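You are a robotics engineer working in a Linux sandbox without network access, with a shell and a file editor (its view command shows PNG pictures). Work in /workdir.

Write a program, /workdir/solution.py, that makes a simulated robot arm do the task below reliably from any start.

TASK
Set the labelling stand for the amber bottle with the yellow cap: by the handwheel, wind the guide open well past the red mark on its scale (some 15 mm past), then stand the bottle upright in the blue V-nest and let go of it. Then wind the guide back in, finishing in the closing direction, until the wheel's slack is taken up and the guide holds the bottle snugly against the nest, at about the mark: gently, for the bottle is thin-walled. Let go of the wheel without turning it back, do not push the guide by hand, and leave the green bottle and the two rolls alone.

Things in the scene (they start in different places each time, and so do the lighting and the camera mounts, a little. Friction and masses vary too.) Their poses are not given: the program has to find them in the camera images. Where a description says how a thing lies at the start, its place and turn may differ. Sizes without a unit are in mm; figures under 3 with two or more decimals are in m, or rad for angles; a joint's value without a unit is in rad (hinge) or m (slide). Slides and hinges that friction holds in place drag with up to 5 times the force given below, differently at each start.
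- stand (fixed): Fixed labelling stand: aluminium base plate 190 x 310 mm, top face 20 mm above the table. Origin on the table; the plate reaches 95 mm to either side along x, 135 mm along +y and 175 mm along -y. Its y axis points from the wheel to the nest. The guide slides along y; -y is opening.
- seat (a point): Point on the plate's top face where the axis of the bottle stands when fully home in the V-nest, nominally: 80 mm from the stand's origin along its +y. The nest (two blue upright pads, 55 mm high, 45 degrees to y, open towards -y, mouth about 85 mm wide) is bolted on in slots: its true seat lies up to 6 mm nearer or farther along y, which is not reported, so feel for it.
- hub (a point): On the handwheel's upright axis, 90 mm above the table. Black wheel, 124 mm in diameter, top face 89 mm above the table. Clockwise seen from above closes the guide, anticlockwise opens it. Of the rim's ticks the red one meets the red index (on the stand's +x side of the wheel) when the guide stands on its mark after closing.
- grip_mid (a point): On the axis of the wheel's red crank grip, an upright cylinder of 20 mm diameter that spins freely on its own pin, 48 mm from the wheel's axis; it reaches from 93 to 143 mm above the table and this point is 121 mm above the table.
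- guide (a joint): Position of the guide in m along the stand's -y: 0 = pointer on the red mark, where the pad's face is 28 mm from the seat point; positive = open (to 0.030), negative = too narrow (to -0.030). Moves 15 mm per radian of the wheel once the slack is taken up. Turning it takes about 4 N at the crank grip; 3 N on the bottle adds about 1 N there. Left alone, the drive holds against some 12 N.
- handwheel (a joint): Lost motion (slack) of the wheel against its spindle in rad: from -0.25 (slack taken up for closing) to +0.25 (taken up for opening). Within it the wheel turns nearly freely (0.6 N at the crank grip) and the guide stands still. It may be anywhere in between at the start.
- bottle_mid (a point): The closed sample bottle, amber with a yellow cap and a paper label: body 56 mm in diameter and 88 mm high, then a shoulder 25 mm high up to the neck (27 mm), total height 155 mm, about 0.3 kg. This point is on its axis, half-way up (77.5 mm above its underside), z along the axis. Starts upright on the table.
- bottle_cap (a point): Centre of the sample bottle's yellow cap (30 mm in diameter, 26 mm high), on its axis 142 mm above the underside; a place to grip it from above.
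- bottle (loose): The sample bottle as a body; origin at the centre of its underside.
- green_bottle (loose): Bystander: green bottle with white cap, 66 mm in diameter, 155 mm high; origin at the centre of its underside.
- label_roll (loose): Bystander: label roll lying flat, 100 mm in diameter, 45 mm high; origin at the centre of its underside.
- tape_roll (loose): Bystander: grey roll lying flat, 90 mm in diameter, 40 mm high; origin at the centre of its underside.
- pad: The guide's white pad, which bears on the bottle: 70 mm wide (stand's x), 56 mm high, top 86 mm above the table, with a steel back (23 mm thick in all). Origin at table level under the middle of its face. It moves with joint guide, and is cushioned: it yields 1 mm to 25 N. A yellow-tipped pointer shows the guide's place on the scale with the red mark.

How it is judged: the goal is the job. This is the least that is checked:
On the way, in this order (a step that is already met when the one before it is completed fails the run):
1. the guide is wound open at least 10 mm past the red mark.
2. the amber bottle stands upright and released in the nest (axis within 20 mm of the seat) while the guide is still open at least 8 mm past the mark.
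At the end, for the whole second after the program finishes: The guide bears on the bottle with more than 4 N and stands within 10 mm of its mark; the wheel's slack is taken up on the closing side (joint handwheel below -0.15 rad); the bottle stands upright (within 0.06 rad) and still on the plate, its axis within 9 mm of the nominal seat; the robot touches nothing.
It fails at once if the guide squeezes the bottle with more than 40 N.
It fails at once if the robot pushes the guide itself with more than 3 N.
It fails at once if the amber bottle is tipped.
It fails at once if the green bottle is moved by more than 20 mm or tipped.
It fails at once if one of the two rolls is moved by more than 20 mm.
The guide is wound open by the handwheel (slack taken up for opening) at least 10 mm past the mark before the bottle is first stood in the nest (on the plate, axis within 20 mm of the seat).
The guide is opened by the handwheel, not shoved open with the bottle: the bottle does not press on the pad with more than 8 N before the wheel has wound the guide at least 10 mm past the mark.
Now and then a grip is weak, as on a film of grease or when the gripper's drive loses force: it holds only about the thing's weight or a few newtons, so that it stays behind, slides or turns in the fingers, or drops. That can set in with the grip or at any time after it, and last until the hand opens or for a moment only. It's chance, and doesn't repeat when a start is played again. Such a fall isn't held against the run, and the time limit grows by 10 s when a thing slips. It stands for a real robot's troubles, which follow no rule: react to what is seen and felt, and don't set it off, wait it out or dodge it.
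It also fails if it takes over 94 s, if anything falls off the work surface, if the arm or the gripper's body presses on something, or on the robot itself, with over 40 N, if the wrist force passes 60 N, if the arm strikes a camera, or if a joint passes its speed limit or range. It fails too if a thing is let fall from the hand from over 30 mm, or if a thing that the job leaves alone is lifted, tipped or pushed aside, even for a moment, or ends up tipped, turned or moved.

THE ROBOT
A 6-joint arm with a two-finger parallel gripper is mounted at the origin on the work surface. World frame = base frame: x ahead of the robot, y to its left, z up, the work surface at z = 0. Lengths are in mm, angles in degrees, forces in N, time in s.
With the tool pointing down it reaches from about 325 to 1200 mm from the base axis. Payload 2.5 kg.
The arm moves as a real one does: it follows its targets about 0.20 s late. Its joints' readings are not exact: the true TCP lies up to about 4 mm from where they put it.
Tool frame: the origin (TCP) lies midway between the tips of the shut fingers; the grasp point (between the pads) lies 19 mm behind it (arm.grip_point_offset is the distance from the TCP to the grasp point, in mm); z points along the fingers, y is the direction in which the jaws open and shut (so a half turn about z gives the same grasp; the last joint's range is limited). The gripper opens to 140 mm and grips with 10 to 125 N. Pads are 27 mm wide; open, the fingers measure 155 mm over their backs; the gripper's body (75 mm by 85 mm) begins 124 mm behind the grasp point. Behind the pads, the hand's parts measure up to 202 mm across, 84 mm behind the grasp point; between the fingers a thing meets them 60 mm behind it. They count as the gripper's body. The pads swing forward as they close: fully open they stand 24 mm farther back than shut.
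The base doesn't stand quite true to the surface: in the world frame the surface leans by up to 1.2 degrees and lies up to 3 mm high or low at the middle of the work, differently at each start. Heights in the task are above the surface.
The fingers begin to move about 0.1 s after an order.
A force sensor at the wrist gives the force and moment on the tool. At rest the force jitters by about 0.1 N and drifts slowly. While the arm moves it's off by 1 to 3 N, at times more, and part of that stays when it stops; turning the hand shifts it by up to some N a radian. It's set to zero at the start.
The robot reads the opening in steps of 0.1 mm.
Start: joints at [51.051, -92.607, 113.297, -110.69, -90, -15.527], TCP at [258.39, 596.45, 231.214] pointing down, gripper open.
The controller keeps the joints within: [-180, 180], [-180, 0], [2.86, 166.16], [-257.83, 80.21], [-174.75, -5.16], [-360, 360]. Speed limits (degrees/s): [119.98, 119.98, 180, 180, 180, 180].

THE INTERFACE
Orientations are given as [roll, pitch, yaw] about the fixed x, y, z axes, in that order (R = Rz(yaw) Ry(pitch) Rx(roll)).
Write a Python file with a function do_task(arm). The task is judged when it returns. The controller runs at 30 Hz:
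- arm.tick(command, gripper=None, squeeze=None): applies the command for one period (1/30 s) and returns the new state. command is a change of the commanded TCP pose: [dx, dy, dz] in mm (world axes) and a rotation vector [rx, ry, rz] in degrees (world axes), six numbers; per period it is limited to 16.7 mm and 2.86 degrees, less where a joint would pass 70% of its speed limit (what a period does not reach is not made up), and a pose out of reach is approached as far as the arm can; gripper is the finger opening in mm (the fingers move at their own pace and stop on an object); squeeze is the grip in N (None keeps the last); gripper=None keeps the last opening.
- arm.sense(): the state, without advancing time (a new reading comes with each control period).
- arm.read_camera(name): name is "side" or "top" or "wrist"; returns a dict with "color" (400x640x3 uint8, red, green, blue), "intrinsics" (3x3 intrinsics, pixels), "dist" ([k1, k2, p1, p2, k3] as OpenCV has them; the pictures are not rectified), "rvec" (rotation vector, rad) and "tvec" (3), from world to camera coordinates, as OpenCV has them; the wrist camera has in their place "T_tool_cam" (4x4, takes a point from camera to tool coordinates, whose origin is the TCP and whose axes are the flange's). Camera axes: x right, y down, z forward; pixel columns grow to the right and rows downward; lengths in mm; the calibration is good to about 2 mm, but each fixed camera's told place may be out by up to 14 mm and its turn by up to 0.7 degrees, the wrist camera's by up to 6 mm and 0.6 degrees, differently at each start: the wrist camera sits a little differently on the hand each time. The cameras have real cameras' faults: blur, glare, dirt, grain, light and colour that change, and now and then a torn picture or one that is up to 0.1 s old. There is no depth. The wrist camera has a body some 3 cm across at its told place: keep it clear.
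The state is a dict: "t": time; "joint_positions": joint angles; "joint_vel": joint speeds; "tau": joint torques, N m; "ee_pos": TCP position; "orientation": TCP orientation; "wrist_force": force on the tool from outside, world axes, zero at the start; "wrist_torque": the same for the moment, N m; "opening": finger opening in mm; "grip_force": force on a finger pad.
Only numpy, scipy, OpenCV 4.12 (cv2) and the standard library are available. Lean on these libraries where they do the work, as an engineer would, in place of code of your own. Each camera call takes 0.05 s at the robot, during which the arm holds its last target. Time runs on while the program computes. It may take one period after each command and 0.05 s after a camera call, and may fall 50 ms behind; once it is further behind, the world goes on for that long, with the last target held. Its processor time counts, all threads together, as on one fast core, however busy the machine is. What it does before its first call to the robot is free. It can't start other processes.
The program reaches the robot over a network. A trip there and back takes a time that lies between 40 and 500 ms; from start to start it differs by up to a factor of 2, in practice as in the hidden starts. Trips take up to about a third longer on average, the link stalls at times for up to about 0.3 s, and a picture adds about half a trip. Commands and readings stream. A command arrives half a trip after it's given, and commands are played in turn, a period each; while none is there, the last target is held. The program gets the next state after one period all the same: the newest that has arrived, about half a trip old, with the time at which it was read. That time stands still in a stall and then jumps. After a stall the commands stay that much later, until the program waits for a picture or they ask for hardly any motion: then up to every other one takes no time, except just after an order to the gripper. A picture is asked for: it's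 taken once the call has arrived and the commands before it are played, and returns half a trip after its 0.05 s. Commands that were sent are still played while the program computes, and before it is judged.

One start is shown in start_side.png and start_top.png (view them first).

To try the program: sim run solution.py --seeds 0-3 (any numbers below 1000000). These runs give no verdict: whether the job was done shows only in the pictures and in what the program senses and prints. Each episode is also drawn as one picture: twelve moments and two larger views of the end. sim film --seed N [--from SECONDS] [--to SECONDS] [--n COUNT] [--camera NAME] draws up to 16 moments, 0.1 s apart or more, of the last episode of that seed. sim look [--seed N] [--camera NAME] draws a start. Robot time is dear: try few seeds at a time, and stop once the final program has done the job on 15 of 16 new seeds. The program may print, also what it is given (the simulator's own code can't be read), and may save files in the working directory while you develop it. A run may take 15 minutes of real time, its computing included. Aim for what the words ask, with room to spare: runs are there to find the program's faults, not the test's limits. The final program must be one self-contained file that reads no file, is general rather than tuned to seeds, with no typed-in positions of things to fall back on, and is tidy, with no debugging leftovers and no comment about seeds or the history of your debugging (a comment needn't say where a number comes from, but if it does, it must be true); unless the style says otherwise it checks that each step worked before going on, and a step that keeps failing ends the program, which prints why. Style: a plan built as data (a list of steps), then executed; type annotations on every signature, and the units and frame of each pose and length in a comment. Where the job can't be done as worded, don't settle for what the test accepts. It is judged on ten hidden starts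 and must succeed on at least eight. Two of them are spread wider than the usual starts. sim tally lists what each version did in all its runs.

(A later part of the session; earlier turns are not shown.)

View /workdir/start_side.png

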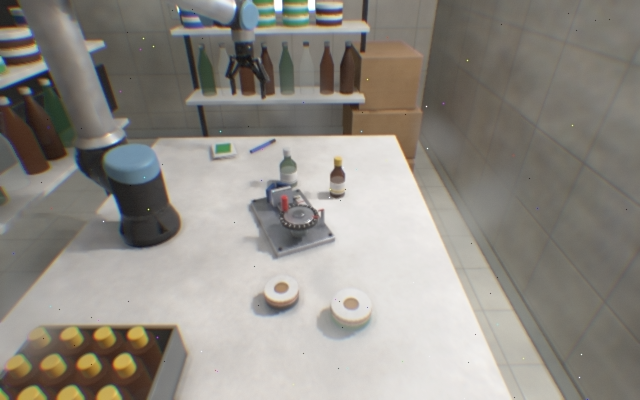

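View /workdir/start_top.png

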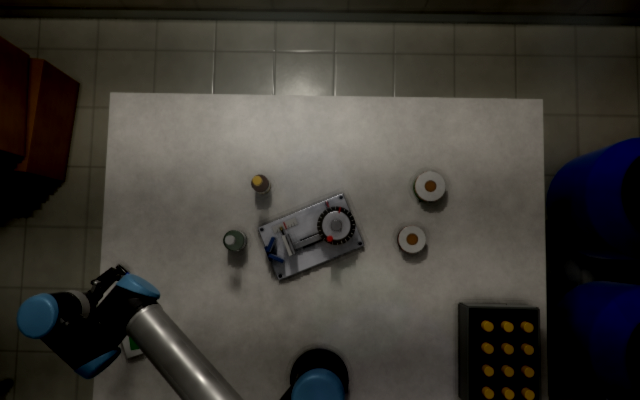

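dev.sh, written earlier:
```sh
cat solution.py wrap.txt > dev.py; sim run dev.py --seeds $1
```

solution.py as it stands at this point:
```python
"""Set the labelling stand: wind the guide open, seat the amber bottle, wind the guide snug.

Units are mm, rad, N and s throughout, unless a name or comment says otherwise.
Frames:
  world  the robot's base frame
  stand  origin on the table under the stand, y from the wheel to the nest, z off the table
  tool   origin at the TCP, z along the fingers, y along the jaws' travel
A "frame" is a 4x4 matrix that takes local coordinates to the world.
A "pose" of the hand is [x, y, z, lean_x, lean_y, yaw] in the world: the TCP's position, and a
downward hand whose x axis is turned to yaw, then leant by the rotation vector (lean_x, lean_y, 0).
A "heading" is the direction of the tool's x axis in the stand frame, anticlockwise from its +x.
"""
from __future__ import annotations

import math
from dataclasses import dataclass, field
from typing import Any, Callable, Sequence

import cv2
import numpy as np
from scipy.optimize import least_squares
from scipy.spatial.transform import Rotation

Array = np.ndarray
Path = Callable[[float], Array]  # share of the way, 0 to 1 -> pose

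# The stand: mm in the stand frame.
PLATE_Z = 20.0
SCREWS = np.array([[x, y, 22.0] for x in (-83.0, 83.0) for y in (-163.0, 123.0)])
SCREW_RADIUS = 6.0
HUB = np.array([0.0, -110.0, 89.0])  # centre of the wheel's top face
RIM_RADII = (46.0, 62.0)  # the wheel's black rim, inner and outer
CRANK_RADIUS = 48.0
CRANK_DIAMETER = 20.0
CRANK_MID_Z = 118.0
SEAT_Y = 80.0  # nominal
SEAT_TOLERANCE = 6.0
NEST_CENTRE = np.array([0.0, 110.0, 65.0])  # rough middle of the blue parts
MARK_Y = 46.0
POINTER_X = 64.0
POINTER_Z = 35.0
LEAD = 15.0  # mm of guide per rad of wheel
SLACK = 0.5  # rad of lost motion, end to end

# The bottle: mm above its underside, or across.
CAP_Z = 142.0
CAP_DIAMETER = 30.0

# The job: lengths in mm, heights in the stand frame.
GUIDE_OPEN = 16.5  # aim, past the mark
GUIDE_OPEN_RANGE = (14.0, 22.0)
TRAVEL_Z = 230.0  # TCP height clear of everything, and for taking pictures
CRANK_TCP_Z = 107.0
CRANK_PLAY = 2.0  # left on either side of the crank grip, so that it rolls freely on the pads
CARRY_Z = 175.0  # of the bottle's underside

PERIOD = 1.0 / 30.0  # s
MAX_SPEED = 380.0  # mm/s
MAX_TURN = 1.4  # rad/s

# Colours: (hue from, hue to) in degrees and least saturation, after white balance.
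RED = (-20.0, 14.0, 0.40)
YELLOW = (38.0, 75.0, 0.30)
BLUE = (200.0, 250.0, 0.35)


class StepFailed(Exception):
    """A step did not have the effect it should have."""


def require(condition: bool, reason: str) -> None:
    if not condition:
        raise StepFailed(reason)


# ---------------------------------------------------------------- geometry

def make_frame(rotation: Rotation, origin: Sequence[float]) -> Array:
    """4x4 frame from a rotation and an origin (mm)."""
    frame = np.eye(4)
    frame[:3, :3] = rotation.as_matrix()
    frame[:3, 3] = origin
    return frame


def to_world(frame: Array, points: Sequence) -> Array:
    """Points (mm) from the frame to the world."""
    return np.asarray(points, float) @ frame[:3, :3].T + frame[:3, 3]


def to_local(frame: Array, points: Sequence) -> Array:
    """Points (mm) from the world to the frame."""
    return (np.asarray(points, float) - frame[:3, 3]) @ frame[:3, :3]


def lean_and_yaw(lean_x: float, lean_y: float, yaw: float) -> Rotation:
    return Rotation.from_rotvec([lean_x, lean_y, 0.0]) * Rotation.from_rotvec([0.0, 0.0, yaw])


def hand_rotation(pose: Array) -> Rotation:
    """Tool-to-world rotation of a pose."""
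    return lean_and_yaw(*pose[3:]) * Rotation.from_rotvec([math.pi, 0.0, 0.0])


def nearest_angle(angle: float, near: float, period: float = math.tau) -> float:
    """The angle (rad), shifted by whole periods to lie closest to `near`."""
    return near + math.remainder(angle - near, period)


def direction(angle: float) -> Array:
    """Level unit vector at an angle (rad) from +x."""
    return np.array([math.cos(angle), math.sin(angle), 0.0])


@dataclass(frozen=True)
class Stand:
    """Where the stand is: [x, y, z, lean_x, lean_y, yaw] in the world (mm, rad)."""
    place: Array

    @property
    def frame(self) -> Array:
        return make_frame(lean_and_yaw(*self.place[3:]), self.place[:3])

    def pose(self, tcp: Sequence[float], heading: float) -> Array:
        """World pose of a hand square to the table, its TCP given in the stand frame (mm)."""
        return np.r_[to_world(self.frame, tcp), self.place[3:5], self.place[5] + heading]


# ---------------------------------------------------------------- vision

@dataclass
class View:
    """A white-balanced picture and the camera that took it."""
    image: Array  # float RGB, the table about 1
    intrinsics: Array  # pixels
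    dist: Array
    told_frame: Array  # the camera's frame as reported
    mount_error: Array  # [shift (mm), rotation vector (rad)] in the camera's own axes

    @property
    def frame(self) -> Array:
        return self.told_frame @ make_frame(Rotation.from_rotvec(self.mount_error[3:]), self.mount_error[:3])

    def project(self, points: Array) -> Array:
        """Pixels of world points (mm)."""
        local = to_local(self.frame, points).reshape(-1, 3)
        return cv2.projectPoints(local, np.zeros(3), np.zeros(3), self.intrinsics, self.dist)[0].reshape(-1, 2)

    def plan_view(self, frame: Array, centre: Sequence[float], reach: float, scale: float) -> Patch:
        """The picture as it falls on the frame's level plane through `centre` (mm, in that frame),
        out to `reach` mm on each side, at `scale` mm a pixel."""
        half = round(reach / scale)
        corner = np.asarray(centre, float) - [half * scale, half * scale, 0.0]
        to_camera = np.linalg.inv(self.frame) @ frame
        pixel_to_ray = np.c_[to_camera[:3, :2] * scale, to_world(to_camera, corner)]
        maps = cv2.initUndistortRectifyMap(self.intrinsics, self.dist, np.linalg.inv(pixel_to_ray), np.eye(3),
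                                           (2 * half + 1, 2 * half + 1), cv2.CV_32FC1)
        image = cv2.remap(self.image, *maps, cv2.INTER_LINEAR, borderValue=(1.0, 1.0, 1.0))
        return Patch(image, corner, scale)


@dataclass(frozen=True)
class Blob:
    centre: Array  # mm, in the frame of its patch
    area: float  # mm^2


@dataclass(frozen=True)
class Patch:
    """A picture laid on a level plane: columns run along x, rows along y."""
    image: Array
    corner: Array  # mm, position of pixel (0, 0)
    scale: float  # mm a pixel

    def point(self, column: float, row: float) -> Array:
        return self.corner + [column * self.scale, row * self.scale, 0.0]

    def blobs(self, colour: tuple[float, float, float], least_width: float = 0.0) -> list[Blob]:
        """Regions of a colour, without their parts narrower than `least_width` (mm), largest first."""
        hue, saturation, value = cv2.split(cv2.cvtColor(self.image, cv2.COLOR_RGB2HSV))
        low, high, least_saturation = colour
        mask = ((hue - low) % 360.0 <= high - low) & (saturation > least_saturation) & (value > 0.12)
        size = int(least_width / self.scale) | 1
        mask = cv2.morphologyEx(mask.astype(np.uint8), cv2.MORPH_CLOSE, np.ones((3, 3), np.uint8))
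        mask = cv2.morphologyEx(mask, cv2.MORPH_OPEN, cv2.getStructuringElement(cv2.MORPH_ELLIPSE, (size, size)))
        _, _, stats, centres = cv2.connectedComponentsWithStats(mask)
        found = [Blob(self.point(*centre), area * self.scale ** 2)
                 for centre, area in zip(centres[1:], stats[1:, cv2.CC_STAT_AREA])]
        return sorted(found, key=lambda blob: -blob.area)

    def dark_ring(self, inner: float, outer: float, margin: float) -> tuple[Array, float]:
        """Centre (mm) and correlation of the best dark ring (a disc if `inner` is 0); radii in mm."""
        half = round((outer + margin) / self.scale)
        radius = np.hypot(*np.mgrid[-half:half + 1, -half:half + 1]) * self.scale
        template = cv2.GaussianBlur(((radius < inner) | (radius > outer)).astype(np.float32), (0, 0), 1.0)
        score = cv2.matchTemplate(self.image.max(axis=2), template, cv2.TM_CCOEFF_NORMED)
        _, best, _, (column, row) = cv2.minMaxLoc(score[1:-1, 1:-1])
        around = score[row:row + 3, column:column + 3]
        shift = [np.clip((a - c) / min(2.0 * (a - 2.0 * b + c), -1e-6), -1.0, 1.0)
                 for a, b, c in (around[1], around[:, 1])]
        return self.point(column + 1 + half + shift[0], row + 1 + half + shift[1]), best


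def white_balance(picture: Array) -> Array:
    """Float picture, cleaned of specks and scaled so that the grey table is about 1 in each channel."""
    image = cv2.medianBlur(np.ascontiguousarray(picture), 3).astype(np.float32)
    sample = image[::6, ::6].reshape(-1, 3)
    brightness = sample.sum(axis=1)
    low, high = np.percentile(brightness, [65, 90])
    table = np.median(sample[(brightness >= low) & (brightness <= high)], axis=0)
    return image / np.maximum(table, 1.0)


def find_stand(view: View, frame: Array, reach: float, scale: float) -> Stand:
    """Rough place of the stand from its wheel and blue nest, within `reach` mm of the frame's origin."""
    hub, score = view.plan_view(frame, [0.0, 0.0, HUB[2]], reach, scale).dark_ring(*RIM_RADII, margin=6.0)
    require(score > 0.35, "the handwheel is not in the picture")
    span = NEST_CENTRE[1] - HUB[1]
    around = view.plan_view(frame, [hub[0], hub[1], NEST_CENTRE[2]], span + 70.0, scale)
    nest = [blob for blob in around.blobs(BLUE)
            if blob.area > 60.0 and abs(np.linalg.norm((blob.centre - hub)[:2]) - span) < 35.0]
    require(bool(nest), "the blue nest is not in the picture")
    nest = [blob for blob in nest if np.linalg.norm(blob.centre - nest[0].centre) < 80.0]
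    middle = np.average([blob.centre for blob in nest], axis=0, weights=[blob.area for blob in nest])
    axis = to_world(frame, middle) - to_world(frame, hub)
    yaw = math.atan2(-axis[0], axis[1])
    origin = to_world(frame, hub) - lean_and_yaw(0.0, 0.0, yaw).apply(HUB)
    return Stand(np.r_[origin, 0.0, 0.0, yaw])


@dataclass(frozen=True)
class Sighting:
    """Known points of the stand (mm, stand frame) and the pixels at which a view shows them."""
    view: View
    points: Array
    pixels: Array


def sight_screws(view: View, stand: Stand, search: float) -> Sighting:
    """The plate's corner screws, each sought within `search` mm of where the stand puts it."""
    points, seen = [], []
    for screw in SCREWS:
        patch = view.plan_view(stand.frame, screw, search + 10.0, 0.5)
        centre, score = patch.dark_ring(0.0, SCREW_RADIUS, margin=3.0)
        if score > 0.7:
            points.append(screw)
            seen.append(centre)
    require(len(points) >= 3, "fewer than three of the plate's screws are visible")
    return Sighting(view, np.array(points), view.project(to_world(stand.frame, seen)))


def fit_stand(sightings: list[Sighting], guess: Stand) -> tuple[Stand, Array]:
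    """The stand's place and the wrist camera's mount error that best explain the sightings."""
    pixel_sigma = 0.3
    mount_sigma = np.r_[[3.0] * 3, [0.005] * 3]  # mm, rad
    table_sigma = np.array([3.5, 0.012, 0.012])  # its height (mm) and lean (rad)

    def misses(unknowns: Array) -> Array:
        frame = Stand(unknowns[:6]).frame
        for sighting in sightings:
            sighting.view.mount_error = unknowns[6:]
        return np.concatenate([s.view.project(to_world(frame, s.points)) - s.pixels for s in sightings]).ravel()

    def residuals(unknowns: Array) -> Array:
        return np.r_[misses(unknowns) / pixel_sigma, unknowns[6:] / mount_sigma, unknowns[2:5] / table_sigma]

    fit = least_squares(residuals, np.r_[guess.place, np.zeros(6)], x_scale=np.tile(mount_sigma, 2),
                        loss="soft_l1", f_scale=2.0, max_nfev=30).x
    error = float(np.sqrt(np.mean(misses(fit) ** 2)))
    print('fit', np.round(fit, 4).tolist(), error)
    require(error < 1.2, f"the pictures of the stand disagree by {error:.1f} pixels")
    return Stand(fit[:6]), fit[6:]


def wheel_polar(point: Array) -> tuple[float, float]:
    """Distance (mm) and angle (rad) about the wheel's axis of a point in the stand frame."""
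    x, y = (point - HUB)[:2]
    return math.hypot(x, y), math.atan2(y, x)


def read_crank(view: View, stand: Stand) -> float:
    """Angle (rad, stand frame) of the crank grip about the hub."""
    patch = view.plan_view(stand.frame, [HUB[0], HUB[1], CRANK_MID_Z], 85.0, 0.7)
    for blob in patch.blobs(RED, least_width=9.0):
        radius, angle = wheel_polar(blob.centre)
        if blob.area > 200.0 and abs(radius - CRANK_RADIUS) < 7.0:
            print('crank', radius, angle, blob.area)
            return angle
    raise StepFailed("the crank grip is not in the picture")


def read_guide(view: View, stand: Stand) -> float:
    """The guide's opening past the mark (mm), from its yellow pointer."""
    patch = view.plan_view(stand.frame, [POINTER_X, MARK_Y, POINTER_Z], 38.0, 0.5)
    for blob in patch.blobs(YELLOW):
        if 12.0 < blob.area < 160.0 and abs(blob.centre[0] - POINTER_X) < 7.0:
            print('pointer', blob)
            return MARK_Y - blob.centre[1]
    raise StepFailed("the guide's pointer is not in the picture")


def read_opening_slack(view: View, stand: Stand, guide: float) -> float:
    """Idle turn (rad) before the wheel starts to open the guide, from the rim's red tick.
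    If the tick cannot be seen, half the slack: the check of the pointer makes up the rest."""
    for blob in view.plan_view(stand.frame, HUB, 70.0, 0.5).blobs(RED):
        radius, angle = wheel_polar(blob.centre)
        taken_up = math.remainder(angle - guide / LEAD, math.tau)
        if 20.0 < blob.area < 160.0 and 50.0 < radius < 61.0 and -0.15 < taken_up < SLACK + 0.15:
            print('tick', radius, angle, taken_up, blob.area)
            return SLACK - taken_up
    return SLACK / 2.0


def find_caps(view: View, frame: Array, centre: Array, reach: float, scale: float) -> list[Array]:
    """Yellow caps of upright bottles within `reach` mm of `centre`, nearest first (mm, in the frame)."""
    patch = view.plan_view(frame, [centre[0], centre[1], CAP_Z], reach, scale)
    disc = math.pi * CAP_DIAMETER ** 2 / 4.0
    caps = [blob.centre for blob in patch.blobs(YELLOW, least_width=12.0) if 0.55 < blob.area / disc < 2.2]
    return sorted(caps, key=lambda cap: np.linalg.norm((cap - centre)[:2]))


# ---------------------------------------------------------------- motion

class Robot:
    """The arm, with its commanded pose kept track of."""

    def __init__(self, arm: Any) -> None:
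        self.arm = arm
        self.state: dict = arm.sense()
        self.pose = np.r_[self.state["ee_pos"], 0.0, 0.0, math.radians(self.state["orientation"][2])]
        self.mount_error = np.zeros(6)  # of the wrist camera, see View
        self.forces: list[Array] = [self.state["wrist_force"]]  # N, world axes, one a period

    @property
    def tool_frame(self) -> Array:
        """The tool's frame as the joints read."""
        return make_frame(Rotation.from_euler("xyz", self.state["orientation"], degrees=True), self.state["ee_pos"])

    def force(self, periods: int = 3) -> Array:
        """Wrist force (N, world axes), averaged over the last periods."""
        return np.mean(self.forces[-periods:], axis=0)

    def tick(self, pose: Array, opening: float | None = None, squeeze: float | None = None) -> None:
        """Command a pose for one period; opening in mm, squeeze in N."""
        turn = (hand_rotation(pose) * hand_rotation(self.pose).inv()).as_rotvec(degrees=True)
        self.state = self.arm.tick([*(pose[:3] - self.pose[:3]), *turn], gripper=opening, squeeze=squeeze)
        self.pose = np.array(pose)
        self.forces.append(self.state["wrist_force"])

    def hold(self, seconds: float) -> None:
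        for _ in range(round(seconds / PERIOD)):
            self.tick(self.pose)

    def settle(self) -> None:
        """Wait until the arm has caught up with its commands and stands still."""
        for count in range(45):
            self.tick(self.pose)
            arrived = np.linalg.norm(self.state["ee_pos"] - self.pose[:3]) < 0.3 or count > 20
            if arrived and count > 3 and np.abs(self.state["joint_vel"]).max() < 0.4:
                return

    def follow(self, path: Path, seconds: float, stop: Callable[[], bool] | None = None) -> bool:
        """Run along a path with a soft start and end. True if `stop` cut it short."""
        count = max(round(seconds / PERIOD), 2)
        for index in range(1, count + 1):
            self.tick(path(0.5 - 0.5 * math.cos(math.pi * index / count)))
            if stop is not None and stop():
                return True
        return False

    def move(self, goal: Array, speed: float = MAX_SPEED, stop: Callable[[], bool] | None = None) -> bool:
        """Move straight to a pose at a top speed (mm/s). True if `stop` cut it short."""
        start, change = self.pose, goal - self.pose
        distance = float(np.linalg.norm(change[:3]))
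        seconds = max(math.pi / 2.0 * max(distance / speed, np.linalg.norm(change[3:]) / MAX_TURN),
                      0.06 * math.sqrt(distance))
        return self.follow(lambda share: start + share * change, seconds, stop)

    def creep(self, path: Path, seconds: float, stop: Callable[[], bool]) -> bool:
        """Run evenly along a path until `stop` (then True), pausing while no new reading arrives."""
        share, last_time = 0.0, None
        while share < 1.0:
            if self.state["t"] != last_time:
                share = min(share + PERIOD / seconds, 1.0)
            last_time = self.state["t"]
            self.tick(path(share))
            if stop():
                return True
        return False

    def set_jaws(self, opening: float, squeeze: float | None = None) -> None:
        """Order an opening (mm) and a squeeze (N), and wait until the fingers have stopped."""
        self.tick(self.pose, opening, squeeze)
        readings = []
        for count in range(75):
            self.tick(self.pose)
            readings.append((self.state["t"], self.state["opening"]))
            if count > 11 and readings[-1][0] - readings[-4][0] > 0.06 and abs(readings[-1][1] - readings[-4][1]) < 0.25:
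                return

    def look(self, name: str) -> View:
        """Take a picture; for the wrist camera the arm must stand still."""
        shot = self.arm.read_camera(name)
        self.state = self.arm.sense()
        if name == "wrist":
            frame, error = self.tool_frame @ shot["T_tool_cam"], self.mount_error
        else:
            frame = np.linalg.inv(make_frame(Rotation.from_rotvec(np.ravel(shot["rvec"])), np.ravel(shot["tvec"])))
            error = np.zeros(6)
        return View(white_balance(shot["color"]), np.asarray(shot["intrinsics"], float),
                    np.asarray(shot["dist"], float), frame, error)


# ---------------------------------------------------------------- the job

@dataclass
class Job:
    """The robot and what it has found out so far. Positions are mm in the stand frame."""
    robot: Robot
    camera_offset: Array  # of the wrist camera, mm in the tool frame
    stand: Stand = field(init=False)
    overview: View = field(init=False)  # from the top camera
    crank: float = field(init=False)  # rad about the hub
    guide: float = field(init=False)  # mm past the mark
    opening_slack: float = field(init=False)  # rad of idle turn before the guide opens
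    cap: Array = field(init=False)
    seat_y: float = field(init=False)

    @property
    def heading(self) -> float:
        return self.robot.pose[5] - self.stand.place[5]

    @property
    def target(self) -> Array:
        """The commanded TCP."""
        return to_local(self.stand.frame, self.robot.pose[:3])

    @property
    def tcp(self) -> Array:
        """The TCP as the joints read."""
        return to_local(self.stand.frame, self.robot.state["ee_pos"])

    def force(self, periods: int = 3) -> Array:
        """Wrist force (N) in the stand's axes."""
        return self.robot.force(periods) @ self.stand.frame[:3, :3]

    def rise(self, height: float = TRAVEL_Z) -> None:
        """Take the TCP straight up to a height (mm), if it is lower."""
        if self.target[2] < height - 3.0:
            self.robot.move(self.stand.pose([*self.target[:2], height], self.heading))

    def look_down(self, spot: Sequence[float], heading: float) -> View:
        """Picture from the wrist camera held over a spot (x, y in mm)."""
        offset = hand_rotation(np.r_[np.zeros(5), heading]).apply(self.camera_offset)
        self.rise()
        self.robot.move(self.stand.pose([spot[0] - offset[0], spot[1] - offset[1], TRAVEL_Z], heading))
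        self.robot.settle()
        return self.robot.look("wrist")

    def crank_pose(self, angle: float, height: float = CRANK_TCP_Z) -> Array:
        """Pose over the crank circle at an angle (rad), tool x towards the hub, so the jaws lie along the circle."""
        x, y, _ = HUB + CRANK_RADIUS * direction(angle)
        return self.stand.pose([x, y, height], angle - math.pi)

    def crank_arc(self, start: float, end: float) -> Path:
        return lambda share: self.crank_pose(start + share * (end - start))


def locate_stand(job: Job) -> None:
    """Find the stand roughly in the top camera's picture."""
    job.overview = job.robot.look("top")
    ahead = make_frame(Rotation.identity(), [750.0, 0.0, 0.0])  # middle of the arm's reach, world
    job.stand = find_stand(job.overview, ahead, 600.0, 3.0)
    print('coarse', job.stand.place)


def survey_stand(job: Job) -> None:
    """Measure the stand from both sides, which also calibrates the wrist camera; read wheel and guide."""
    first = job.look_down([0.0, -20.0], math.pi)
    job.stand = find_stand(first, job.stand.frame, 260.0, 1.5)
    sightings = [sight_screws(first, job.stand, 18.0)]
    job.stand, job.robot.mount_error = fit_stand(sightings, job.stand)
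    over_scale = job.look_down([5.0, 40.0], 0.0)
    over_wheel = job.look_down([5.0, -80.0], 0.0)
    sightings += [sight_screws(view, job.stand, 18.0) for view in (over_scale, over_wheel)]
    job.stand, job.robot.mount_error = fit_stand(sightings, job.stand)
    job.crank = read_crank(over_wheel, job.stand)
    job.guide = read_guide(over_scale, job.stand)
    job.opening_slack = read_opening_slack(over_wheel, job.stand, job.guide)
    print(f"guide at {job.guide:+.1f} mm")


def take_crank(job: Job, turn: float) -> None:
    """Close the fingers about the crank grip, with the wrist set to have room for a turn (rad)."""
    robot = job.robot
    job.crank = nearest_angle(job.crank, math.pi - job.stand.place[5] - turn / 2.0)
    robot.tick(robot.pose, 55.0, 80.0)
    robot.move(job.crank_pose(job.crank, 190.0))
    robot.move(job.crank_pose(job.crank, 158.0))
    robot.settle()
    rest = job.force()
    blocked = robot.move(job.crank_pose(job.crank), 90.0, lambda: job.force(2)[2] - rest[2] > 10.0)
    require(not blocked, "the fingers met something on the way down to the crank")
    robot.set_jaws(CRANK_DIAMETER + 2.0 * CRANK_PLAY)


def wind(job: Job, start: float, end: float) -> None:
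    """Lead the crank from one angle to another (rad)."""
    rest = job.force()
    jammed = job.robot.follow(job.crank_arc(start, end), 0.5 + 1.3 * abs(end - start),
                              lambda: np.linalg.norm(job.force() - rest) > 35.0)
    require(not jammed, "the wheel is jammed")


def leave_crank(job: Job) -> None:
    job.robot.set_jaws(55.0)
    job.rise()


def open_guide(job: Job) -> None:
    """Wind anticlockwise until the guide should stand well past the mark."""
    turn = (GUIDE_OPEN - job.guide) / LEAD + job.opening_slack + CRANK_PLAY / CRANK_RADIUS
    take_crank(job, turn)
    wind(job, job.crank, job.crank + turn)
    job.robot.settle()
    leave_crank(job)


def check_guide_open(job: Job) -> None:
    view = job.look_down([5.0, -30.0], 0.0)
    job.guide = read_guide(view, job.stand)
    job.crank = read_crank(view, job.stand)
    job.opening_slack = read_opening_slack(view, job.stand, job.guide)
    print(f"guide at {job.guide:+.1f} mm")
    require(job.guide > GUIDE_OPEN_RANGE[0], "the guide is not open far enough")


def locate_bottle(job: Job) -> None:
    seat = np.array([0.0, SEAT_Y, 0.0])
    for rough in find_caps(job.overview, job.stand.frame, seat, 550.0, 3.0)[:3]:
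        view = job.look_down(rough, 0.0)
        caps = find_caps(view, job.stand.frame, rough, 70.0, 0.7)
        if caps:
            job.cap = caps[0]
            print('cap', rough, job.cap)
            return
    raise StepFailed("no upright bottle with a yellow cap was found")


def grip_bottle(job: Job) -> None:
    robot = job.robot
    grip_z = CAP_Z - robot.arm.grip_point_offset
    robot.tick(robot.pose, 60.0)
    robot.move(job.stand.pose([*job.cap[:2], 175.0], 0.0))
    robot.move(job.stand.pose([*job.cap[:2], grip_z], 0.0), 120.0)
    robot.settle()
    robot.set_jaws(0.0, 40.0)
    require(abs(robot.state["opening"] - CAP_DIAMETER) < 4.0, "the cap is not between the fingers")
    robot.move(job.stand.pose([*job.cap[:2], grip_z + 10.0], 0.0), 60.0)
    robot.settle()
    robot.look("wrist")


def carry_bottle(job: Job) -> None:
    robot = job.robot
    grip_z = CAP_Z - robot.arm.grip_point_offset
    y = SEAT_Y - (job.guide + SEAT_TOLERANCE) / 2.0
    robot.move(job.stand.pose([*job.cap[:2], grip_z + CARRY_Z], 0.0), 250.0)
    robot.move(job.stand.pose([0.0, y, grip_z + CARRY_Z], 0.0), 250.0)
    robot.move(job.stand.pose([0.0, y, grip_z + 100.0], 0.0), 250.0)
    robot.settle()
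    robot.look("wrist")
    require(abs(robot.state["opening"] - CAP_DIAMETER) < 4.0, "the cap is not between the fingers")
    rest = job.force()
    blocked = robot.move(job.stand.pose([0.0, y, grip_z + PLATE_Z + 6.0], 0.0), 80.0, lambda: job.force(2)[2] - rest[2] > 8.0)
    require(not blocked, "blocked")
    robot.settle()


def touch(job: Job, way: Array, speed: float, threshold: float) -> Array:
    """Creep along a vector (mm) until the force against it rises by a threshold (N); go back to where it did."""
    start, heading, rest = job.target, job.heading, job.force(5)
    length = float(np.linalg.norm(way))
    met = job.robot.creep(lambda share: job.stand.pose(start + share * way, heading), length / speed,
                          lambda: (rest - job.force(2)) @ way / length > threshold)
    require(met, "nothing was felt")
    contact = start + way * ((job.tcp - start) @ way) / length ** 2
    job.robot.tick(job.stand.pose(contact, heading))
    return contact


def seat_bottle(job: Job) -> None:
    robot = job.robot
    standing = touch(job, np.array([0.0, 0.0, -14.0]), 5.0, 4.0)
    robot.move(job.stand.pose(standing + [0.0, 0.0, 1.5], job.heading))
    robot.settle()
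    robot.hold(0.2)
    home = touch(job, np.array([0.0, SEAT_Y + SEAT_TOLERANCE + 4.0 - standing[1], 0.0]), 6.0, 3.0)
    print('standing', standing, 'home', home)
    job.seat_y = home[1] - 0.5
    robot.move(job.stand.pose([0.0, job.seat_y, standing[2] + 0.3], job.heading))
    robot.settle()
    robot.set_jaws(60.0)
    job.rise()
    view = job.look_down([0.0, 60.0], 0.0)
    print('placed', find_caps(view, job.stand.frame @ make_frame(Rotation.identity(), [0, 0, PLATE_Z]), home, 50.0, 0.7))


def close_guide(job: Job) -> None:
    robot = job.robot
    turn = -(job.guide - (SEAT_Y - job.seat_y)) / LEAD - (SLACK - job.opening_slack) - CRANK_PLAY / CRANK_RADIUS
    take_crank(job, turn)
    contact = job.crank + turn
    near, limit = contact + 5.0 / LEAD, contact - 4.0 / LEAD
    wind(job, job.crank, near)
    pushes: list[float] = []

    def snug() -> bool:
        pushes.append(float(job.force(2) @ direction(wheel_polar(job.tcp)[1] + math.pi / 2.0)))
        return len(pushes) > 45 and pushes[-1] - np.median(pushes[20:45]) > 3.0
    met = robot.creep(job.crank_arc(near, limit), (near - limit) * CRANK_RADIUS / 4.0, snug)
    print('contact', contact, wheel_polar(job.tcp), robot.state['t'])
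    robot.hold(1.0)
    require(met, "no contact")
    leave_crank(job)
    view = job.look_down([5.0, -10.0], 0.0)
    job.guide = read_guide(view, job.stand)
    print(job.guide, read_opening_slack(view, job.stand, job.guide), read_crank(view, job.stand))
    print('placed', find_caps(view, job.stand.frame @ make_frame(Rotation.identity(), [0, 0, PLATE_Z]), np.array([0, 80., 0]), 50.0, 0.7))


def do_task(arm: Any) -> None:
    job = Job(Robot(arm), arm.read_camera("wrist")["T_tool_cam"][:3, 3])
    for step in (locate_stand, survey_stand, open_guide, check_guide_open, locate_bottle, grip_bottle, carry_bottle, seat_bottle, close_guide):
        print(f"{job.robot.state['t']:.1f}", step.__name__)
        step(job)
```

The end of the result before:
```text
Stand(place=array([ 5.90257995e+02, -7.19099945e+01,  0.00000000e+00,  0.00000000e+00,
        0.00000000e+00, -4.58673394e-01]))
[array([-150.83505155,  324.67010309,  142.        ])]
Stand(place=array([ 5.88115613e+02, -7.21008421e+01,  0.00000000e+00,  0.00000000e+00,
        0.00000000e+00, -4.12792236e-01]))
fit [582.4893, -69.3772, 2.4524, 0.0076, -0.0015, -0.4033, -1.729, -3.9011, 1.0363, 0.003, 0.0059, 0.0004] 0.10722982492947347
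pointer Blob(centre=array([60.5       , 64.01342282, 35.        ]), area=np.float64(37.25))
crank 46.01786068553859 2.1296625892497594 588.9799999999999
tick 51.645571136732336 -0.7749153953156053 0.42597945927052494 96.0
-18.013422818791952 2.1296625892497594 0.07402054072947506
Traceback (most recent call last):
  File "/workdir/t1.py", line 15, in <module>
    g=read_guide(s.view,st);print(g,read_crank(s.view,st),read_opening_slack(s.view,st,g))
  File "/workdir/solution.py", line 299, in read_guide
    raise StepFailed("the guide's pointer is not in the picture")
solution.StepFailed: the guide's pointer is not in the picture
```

```bash
cd /workdir; sed -i 's/POINTER_X = 64.0/POINTER_X = 61.0/; s/50.0 < radius < 61.0/46.0 < radius < 60.0/' solution.py; sh dev.sh 0-1
```

```text
seed 0: ran (58.11 s, 0.08 s of it while the program computed)
  peaks (forces smoothed over 0.04 s; joint_speed as a share of its limit): {'wrist_N': 9.61, 'joint_speed': 0.57}
  printed:
    0.0 locate_stand
    coarse [ 5.89372842e+02 -7.14956519e+01 -1.42108547e-14  0.00000000e+00
      0.00000000e+00 -4.49788254e-01]
    0.3 survey_stand
    fit [587.6835, -72.1682, 2.8336, 0.0036, -0.0014, -0.4035, -0.0002, -0.4158, 1.9851, -0.0001, -0.0007, -0.0002] 0.13310667684047703
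    fit [583.1808, -69.2035, 2.7785, 0.016, -0.0032, -0.3932, -2.7499, -3.9297, 1.2503, 0.0033, 0.0093, -0.0088] 0.16624773241212265
    crank 49.944822980760776 2.1508761977145516 295.46999999999997
    pointer Blob(centre=array([60.45723684, 64.01644737, 35.        ]), area=np.float64(38.0))
    tick 52.082516300292745 -0.7709221911584071 0.4301743000696633 71.75
    guide at -18.0 mm
    9.9 open_guide
    18.6 check_guide_open
    pointer Blob(centre=array([60.66216216, 29.68243243, 35.        ]), area=np.float64(18.5))
    crank 53.767678038633825 -1.7853605801710681 404.73999999999995
    tick 52.64367250732407 1.6197347258285635 0.5318968879907255 69.75
    guide at +16.3 mm
    21.0 locate_bottle
    cap [-123.          335.16129032  142.        ] [-127.22115514  330.2570593   142.        ]
    23.3 grip_bottle
    26.6 carry_bottle
    33.2 seat_bottle
    standing [-2.99386862e-14  6.88412162e+01  1.44614785e+02] home [1.50880992e-14 8.55589688e+01 1.46114785e+02]
    placed [array([ -0.43654952,  86.15922435, 142.        ])]
    41.6 close_guide
    contact 2.499158750407389 (48.205504403954286, 2.4722129036299836) 52.9417
    pointer Blob(centre=array([60.78455285, 51.89430894, 35.        ]), area=np.float64(30.75))
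    tick 51.70081069894596 -0.33541783743550263 0.05753609210379251 76.25
    crank 48.44407452772438 2.6641511546140677 302.33
    -5.8943089430894275 0.4424639078962075 2.6641511546140677
    placed [array([-1.16343490e-01,  8.77746537e+01,  1.42000000e+02])]
    log 90877
seed 1: ran (54.39 s, 0.07 s of it while the program computed)
  peaks (forces smoothed over 0.04 s; joint_speed as a share of its limit): {'wrist_N': 8.17, 'joint_speed': 0.59}
  printed:
    0.0 locate_stand
    coarse [5.73946489e+02 1.47155257e+02 0.00000000e+00 0.00000000e+00
     0.00000000e+00 2.03800666e-02]
    0.3 survey_stand
    fit [587.0174, 121.5301, 0.6479, -0.0052, 0.0099, 0.0129, -0.0001, -0.102, 0.4642, -0.0016, 0.0008, 0.0002] 0.24484827428034445
    fit [581.8316, 125.5637, 0.4254, -0.0005, 0.0156, 0.0228, 2.2436, -3.0078, -0.28, 0.0031, 0.0069, -0.0089] 0.23402032160072306
    crank 50.02699165277842 1.7040743674228036 308.69999999999993
    pointer Blob(centre=array([60.38613861, 64.71287129, 35.        ]), area=np.float64(50.5))
    tick 51.90419368500626 -1.2072494144348875 0.04027533804035954 95.25
    guide at -18.7 mm
    9.0 open_guide
    18.6 check_guide_open
    pointer Blob(centre=array([59.95086705, 30.07225434, 35.        ]), area=np.float64(43.25))
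    crank 52.176085609757024 -1.8043341114441216 459.61999999999995
    tick 52.732737399758676 1.613937274992444 0.5520875640097851 98.0
    guide at +15.9 mm
    20.9 locate_bottle
    cap [-210.7699115   214.38938053  142.        ] [-201.97726877  194.31104033  142.        ]
    23.0 grip_bottle
    26.4 carry_bottle
    32.0 seat_bottle
    standing [7.24134830e-15 6.90361272e+01 1.43822120e+02] home [-1.24713117e-14  7.91753925e+01  1.45322120e+02]
    placed [array([ -1.0150651 ,  79.93094114, 142.        ])]
    38.9 close_guide
    contact 2.9115544224341514 (48.02240530113466, 2.8899648112822565) 49.5083
    pointer Blob(centre=array([61.46774194, 45.84193548, 35.        ]), area=np.float64(38.75))
    tick 52.08610641027254 0.04088512576509291 0.03034749135649087 102.75
    crank 50.931431401021584 3.0428679045598304 340.05999999999995
    0.1580645161290306 0.46965250864350916 3.0428679045598304
    placed [array([ -0.64421809,  81.32618334, 142.        ])]
    log 10787
seed 0 drawn, picture: /workdir/pics/film_3_0.png
seed 1 drawn, picture: /workdir/pics/film_3_1.png
2 run
```

```bash
cd /workdir; cat > pl.py <<'E'
import sys,pickle,cv2,numpy as np
def plot(t,ys,names,W=1500,H=200):
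    out=[]
    for Y,n in zip(ys,names):
        Y=np.array(Y).reshape(len(t),-1);im=np.full((H,W,3),255,'u1');lo,hi=Y.min(),Y.max()+1e-6
        X=lambda v:(np.array(v)-t[0])/(t[-1]-t[0])*(W-60)+50
        for g in np.linspace(lo,hi,5):
            y=int(H-12-(g-lo)/(hi-lo)*(H-24));cv2.line(im,(50,y),(W,y),(225,)*3);cv2.putText(im,f'{g:.1f}',(0,y+4),0,.4,(0,0,0))
        for g in range(int(t[0])+1,int(t[-1])+1,1 if t[-1]-t[0]<30 else 2):
            cv2.line(im,(int(X(g)),0),(int(X(g)),H),(235,)*3);cv2.putText(im,str(g),(int(X(g)),H-2),0,.35,(0,0,0))
        for k in range(Y.shape[1]):
            cv2.polylines(im,[np.c_[X(t),H-12-(Y[:,k]-lo)/(hi-lo)*(H-24)].astype('i4')],0,[(0,0,220),(0,150,0),(220,0,0)][k%3],1)
        cv2.putText(im,n,(60,14),0,.5,(0,0,0));out.append(im)
    return np.vstack(out)
if __name__=='__main__':
    L=pickle.load(open(f'd/{sys.argv[1]}.pkl','rb'));a,b=(float(sys.argv[2]),float(sys.argv[3])) if len(sys.argv)>2 else (0,200)
    S=[x[3] for x in L['ticks'] if a<=x[3]['t']<=b];t=np.array([s['t'] for s in S]);g=lambda k:np.array([s[k] for s in S])
    yaw=np.radians(g('orientation')[:,2]);F=g('wrist_force')
    Ft=np.c_[F[:,0]*np.cos(yaw)+F[:,1]*np.sin(yaw),F[:,0]*np.sin(yaw)-F[:,1]*np.cos(yaw),F[:,2]]
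    cv2.imwrite('p.png',plot(t,[Ft,g('wrist_torque'),g('grip_force'),g('opening'),g('ee_pos')[:,2],np.degrees(yaw)],['F toolx(r) tooly(g) up(b)','M','grip','open','z','yaw']))
    I=[c['color'][...,::-1] for n,c,s in L['pics'] if n=='wrist'][1:]
    while len(I)%3:I.append(I[0]*0)
    cv2.imwrite('m.png',np.vstack([np.hstack(I[i:i+3]) for i in range(0,len(I),3)]))
E
python3 pl.py 90877
```

View /workdir/p.png

View /workdir/m.png

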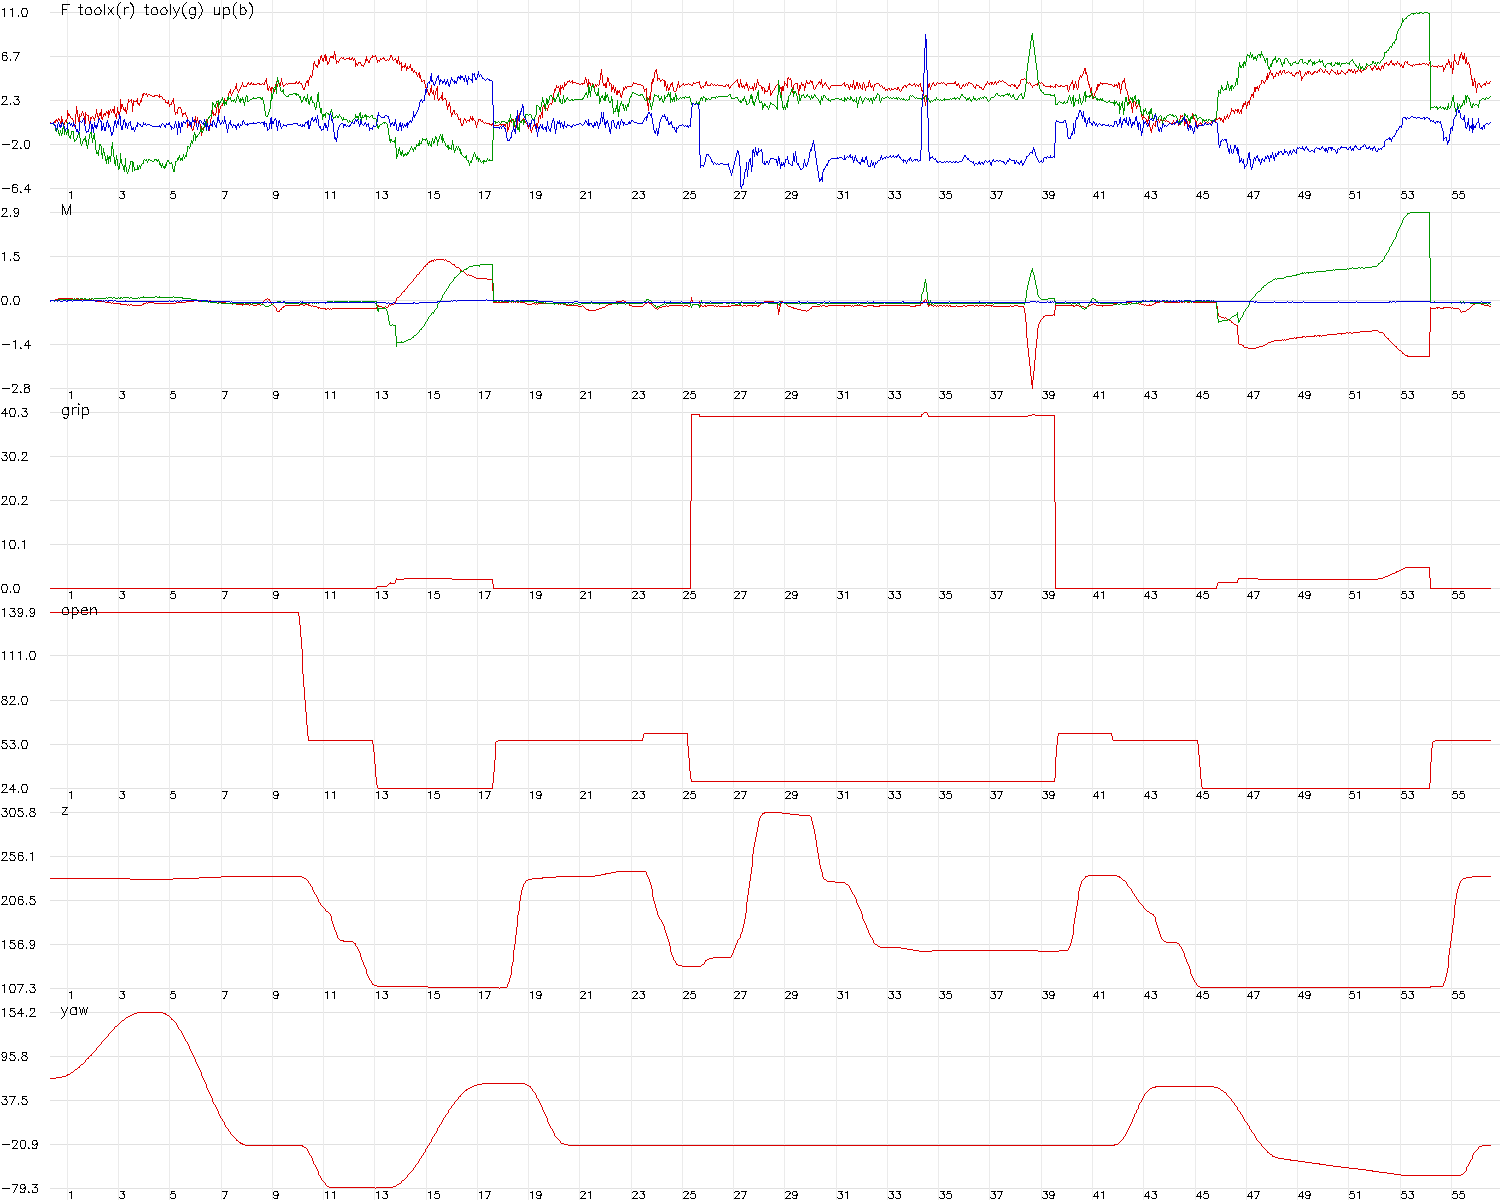

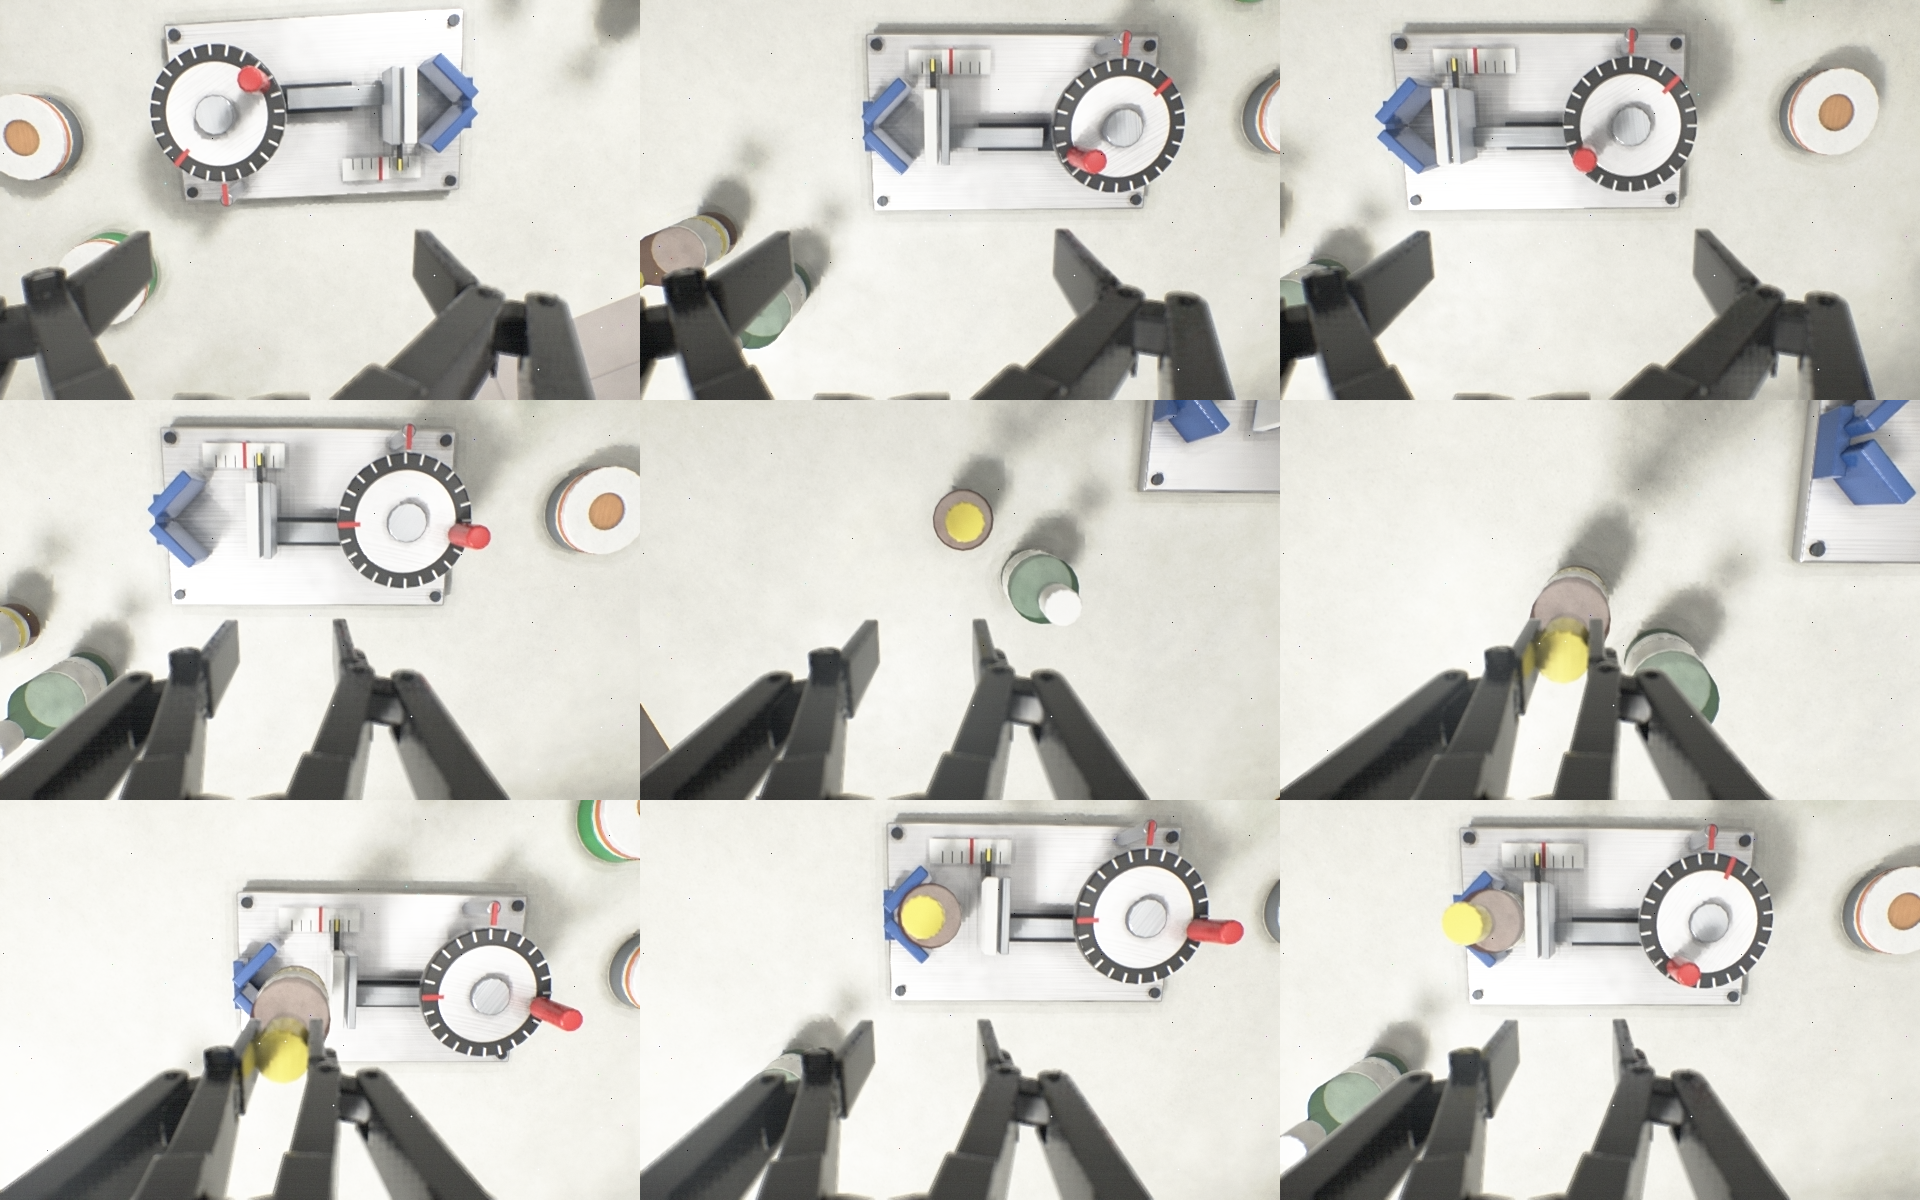

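```bash
cd /workdir; python3 pl.py 90877 45 55; cat > rp.py <<'E'
from solution import *
import pickle
np.set_printoptions(precision=4,suppress=True,linewidth=160)
class A:
    def __init__(s,p): s.p=p
    def sense(s): return s.p[2]
    def read_camera(s,n): return s.p[1]
def views(k):
    L=pickle.load(open(f'd/{k}.pkl','rb'))
    return L,[(p[0],Robot(A(p)).look(p[0])) for p in L['pics']]
E
cat > t2.py <<'E'
from rp import *
for k in (90877,10787):
    L,V=views(k);top=V[1][1];W=[v for n,v in V[2:]]
    st=find_stand(top,make_frame(Rotation.identity(),[750,0,0]),600,3);st=find_stand(W[0],st.frame,260,1.5)
    S=[]
    for v in W:
        try:S.append(sight_screws(v,st,18))
        except StepFailed: pass
    fit_stand(S[:3],st);st,e=fit_stand(S,st)
    for s in S:
        print(len(s.points),(s.view.project(to_world(st.frame,s.points))-s.pixels).ravel().round(2), to_local(st.frame,s.view.frame[:3,3]).round(0))
    for z in (118,124,130):
        import solution; solution.CRANK_MID_Z=z
        print(z);[read_crank(s.view,st) for s in S]
    T=[x[3] for x in L['ticks']]; print([ (round(s['t'],2),round(s['grip_force'],2)) for s in T if T[-1]['t']-5.5<s['t']<T[-1]['t']-2.5][::2])
E
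python3 t2.py
```

View /workdir/p.png

```text
fit [583.1789, -69.2047, 2.7909, 0.016, -0.0031, -0.3932, -2.794, -3.9093, 1.2611, 0.0034, 0.0094, -0.0088] 0.16531049599091785
fit [583.2149, -69.1724, 2.5659, 0.0143, -0.003, -0.3945, -3.3118, -4.4834, 1.1196, 0.0021, 0.0102, -0.0073] 2.0811079553494727
Traceback (most recent call last):
  File "/workdir/t2.py", line 9, in <module>
    fit_stand(S[:3],st);st,e=fit_stand(S,st)
                             ~~~~~~~~~^^^^^^
  File "/workdir/solution.py", line 271, in fit_stand
    require(error < 1.2, f"the pictures of the stand disagree by {error:.1f} pixels")
    ~~~~~~~^^^^^^^^^^^^^^^^^^^^^^^^^^^^^^^^^^^^^^^^^^^^^^^^^^^^^^^^^^^^^^^^^^^^^^^^^^
  File "/workdir/solution.py", line 73, in require
    raise StepFailed(reason)
solution.StepFailed: the pictures of the stand disagree by 2.1 pixels
```

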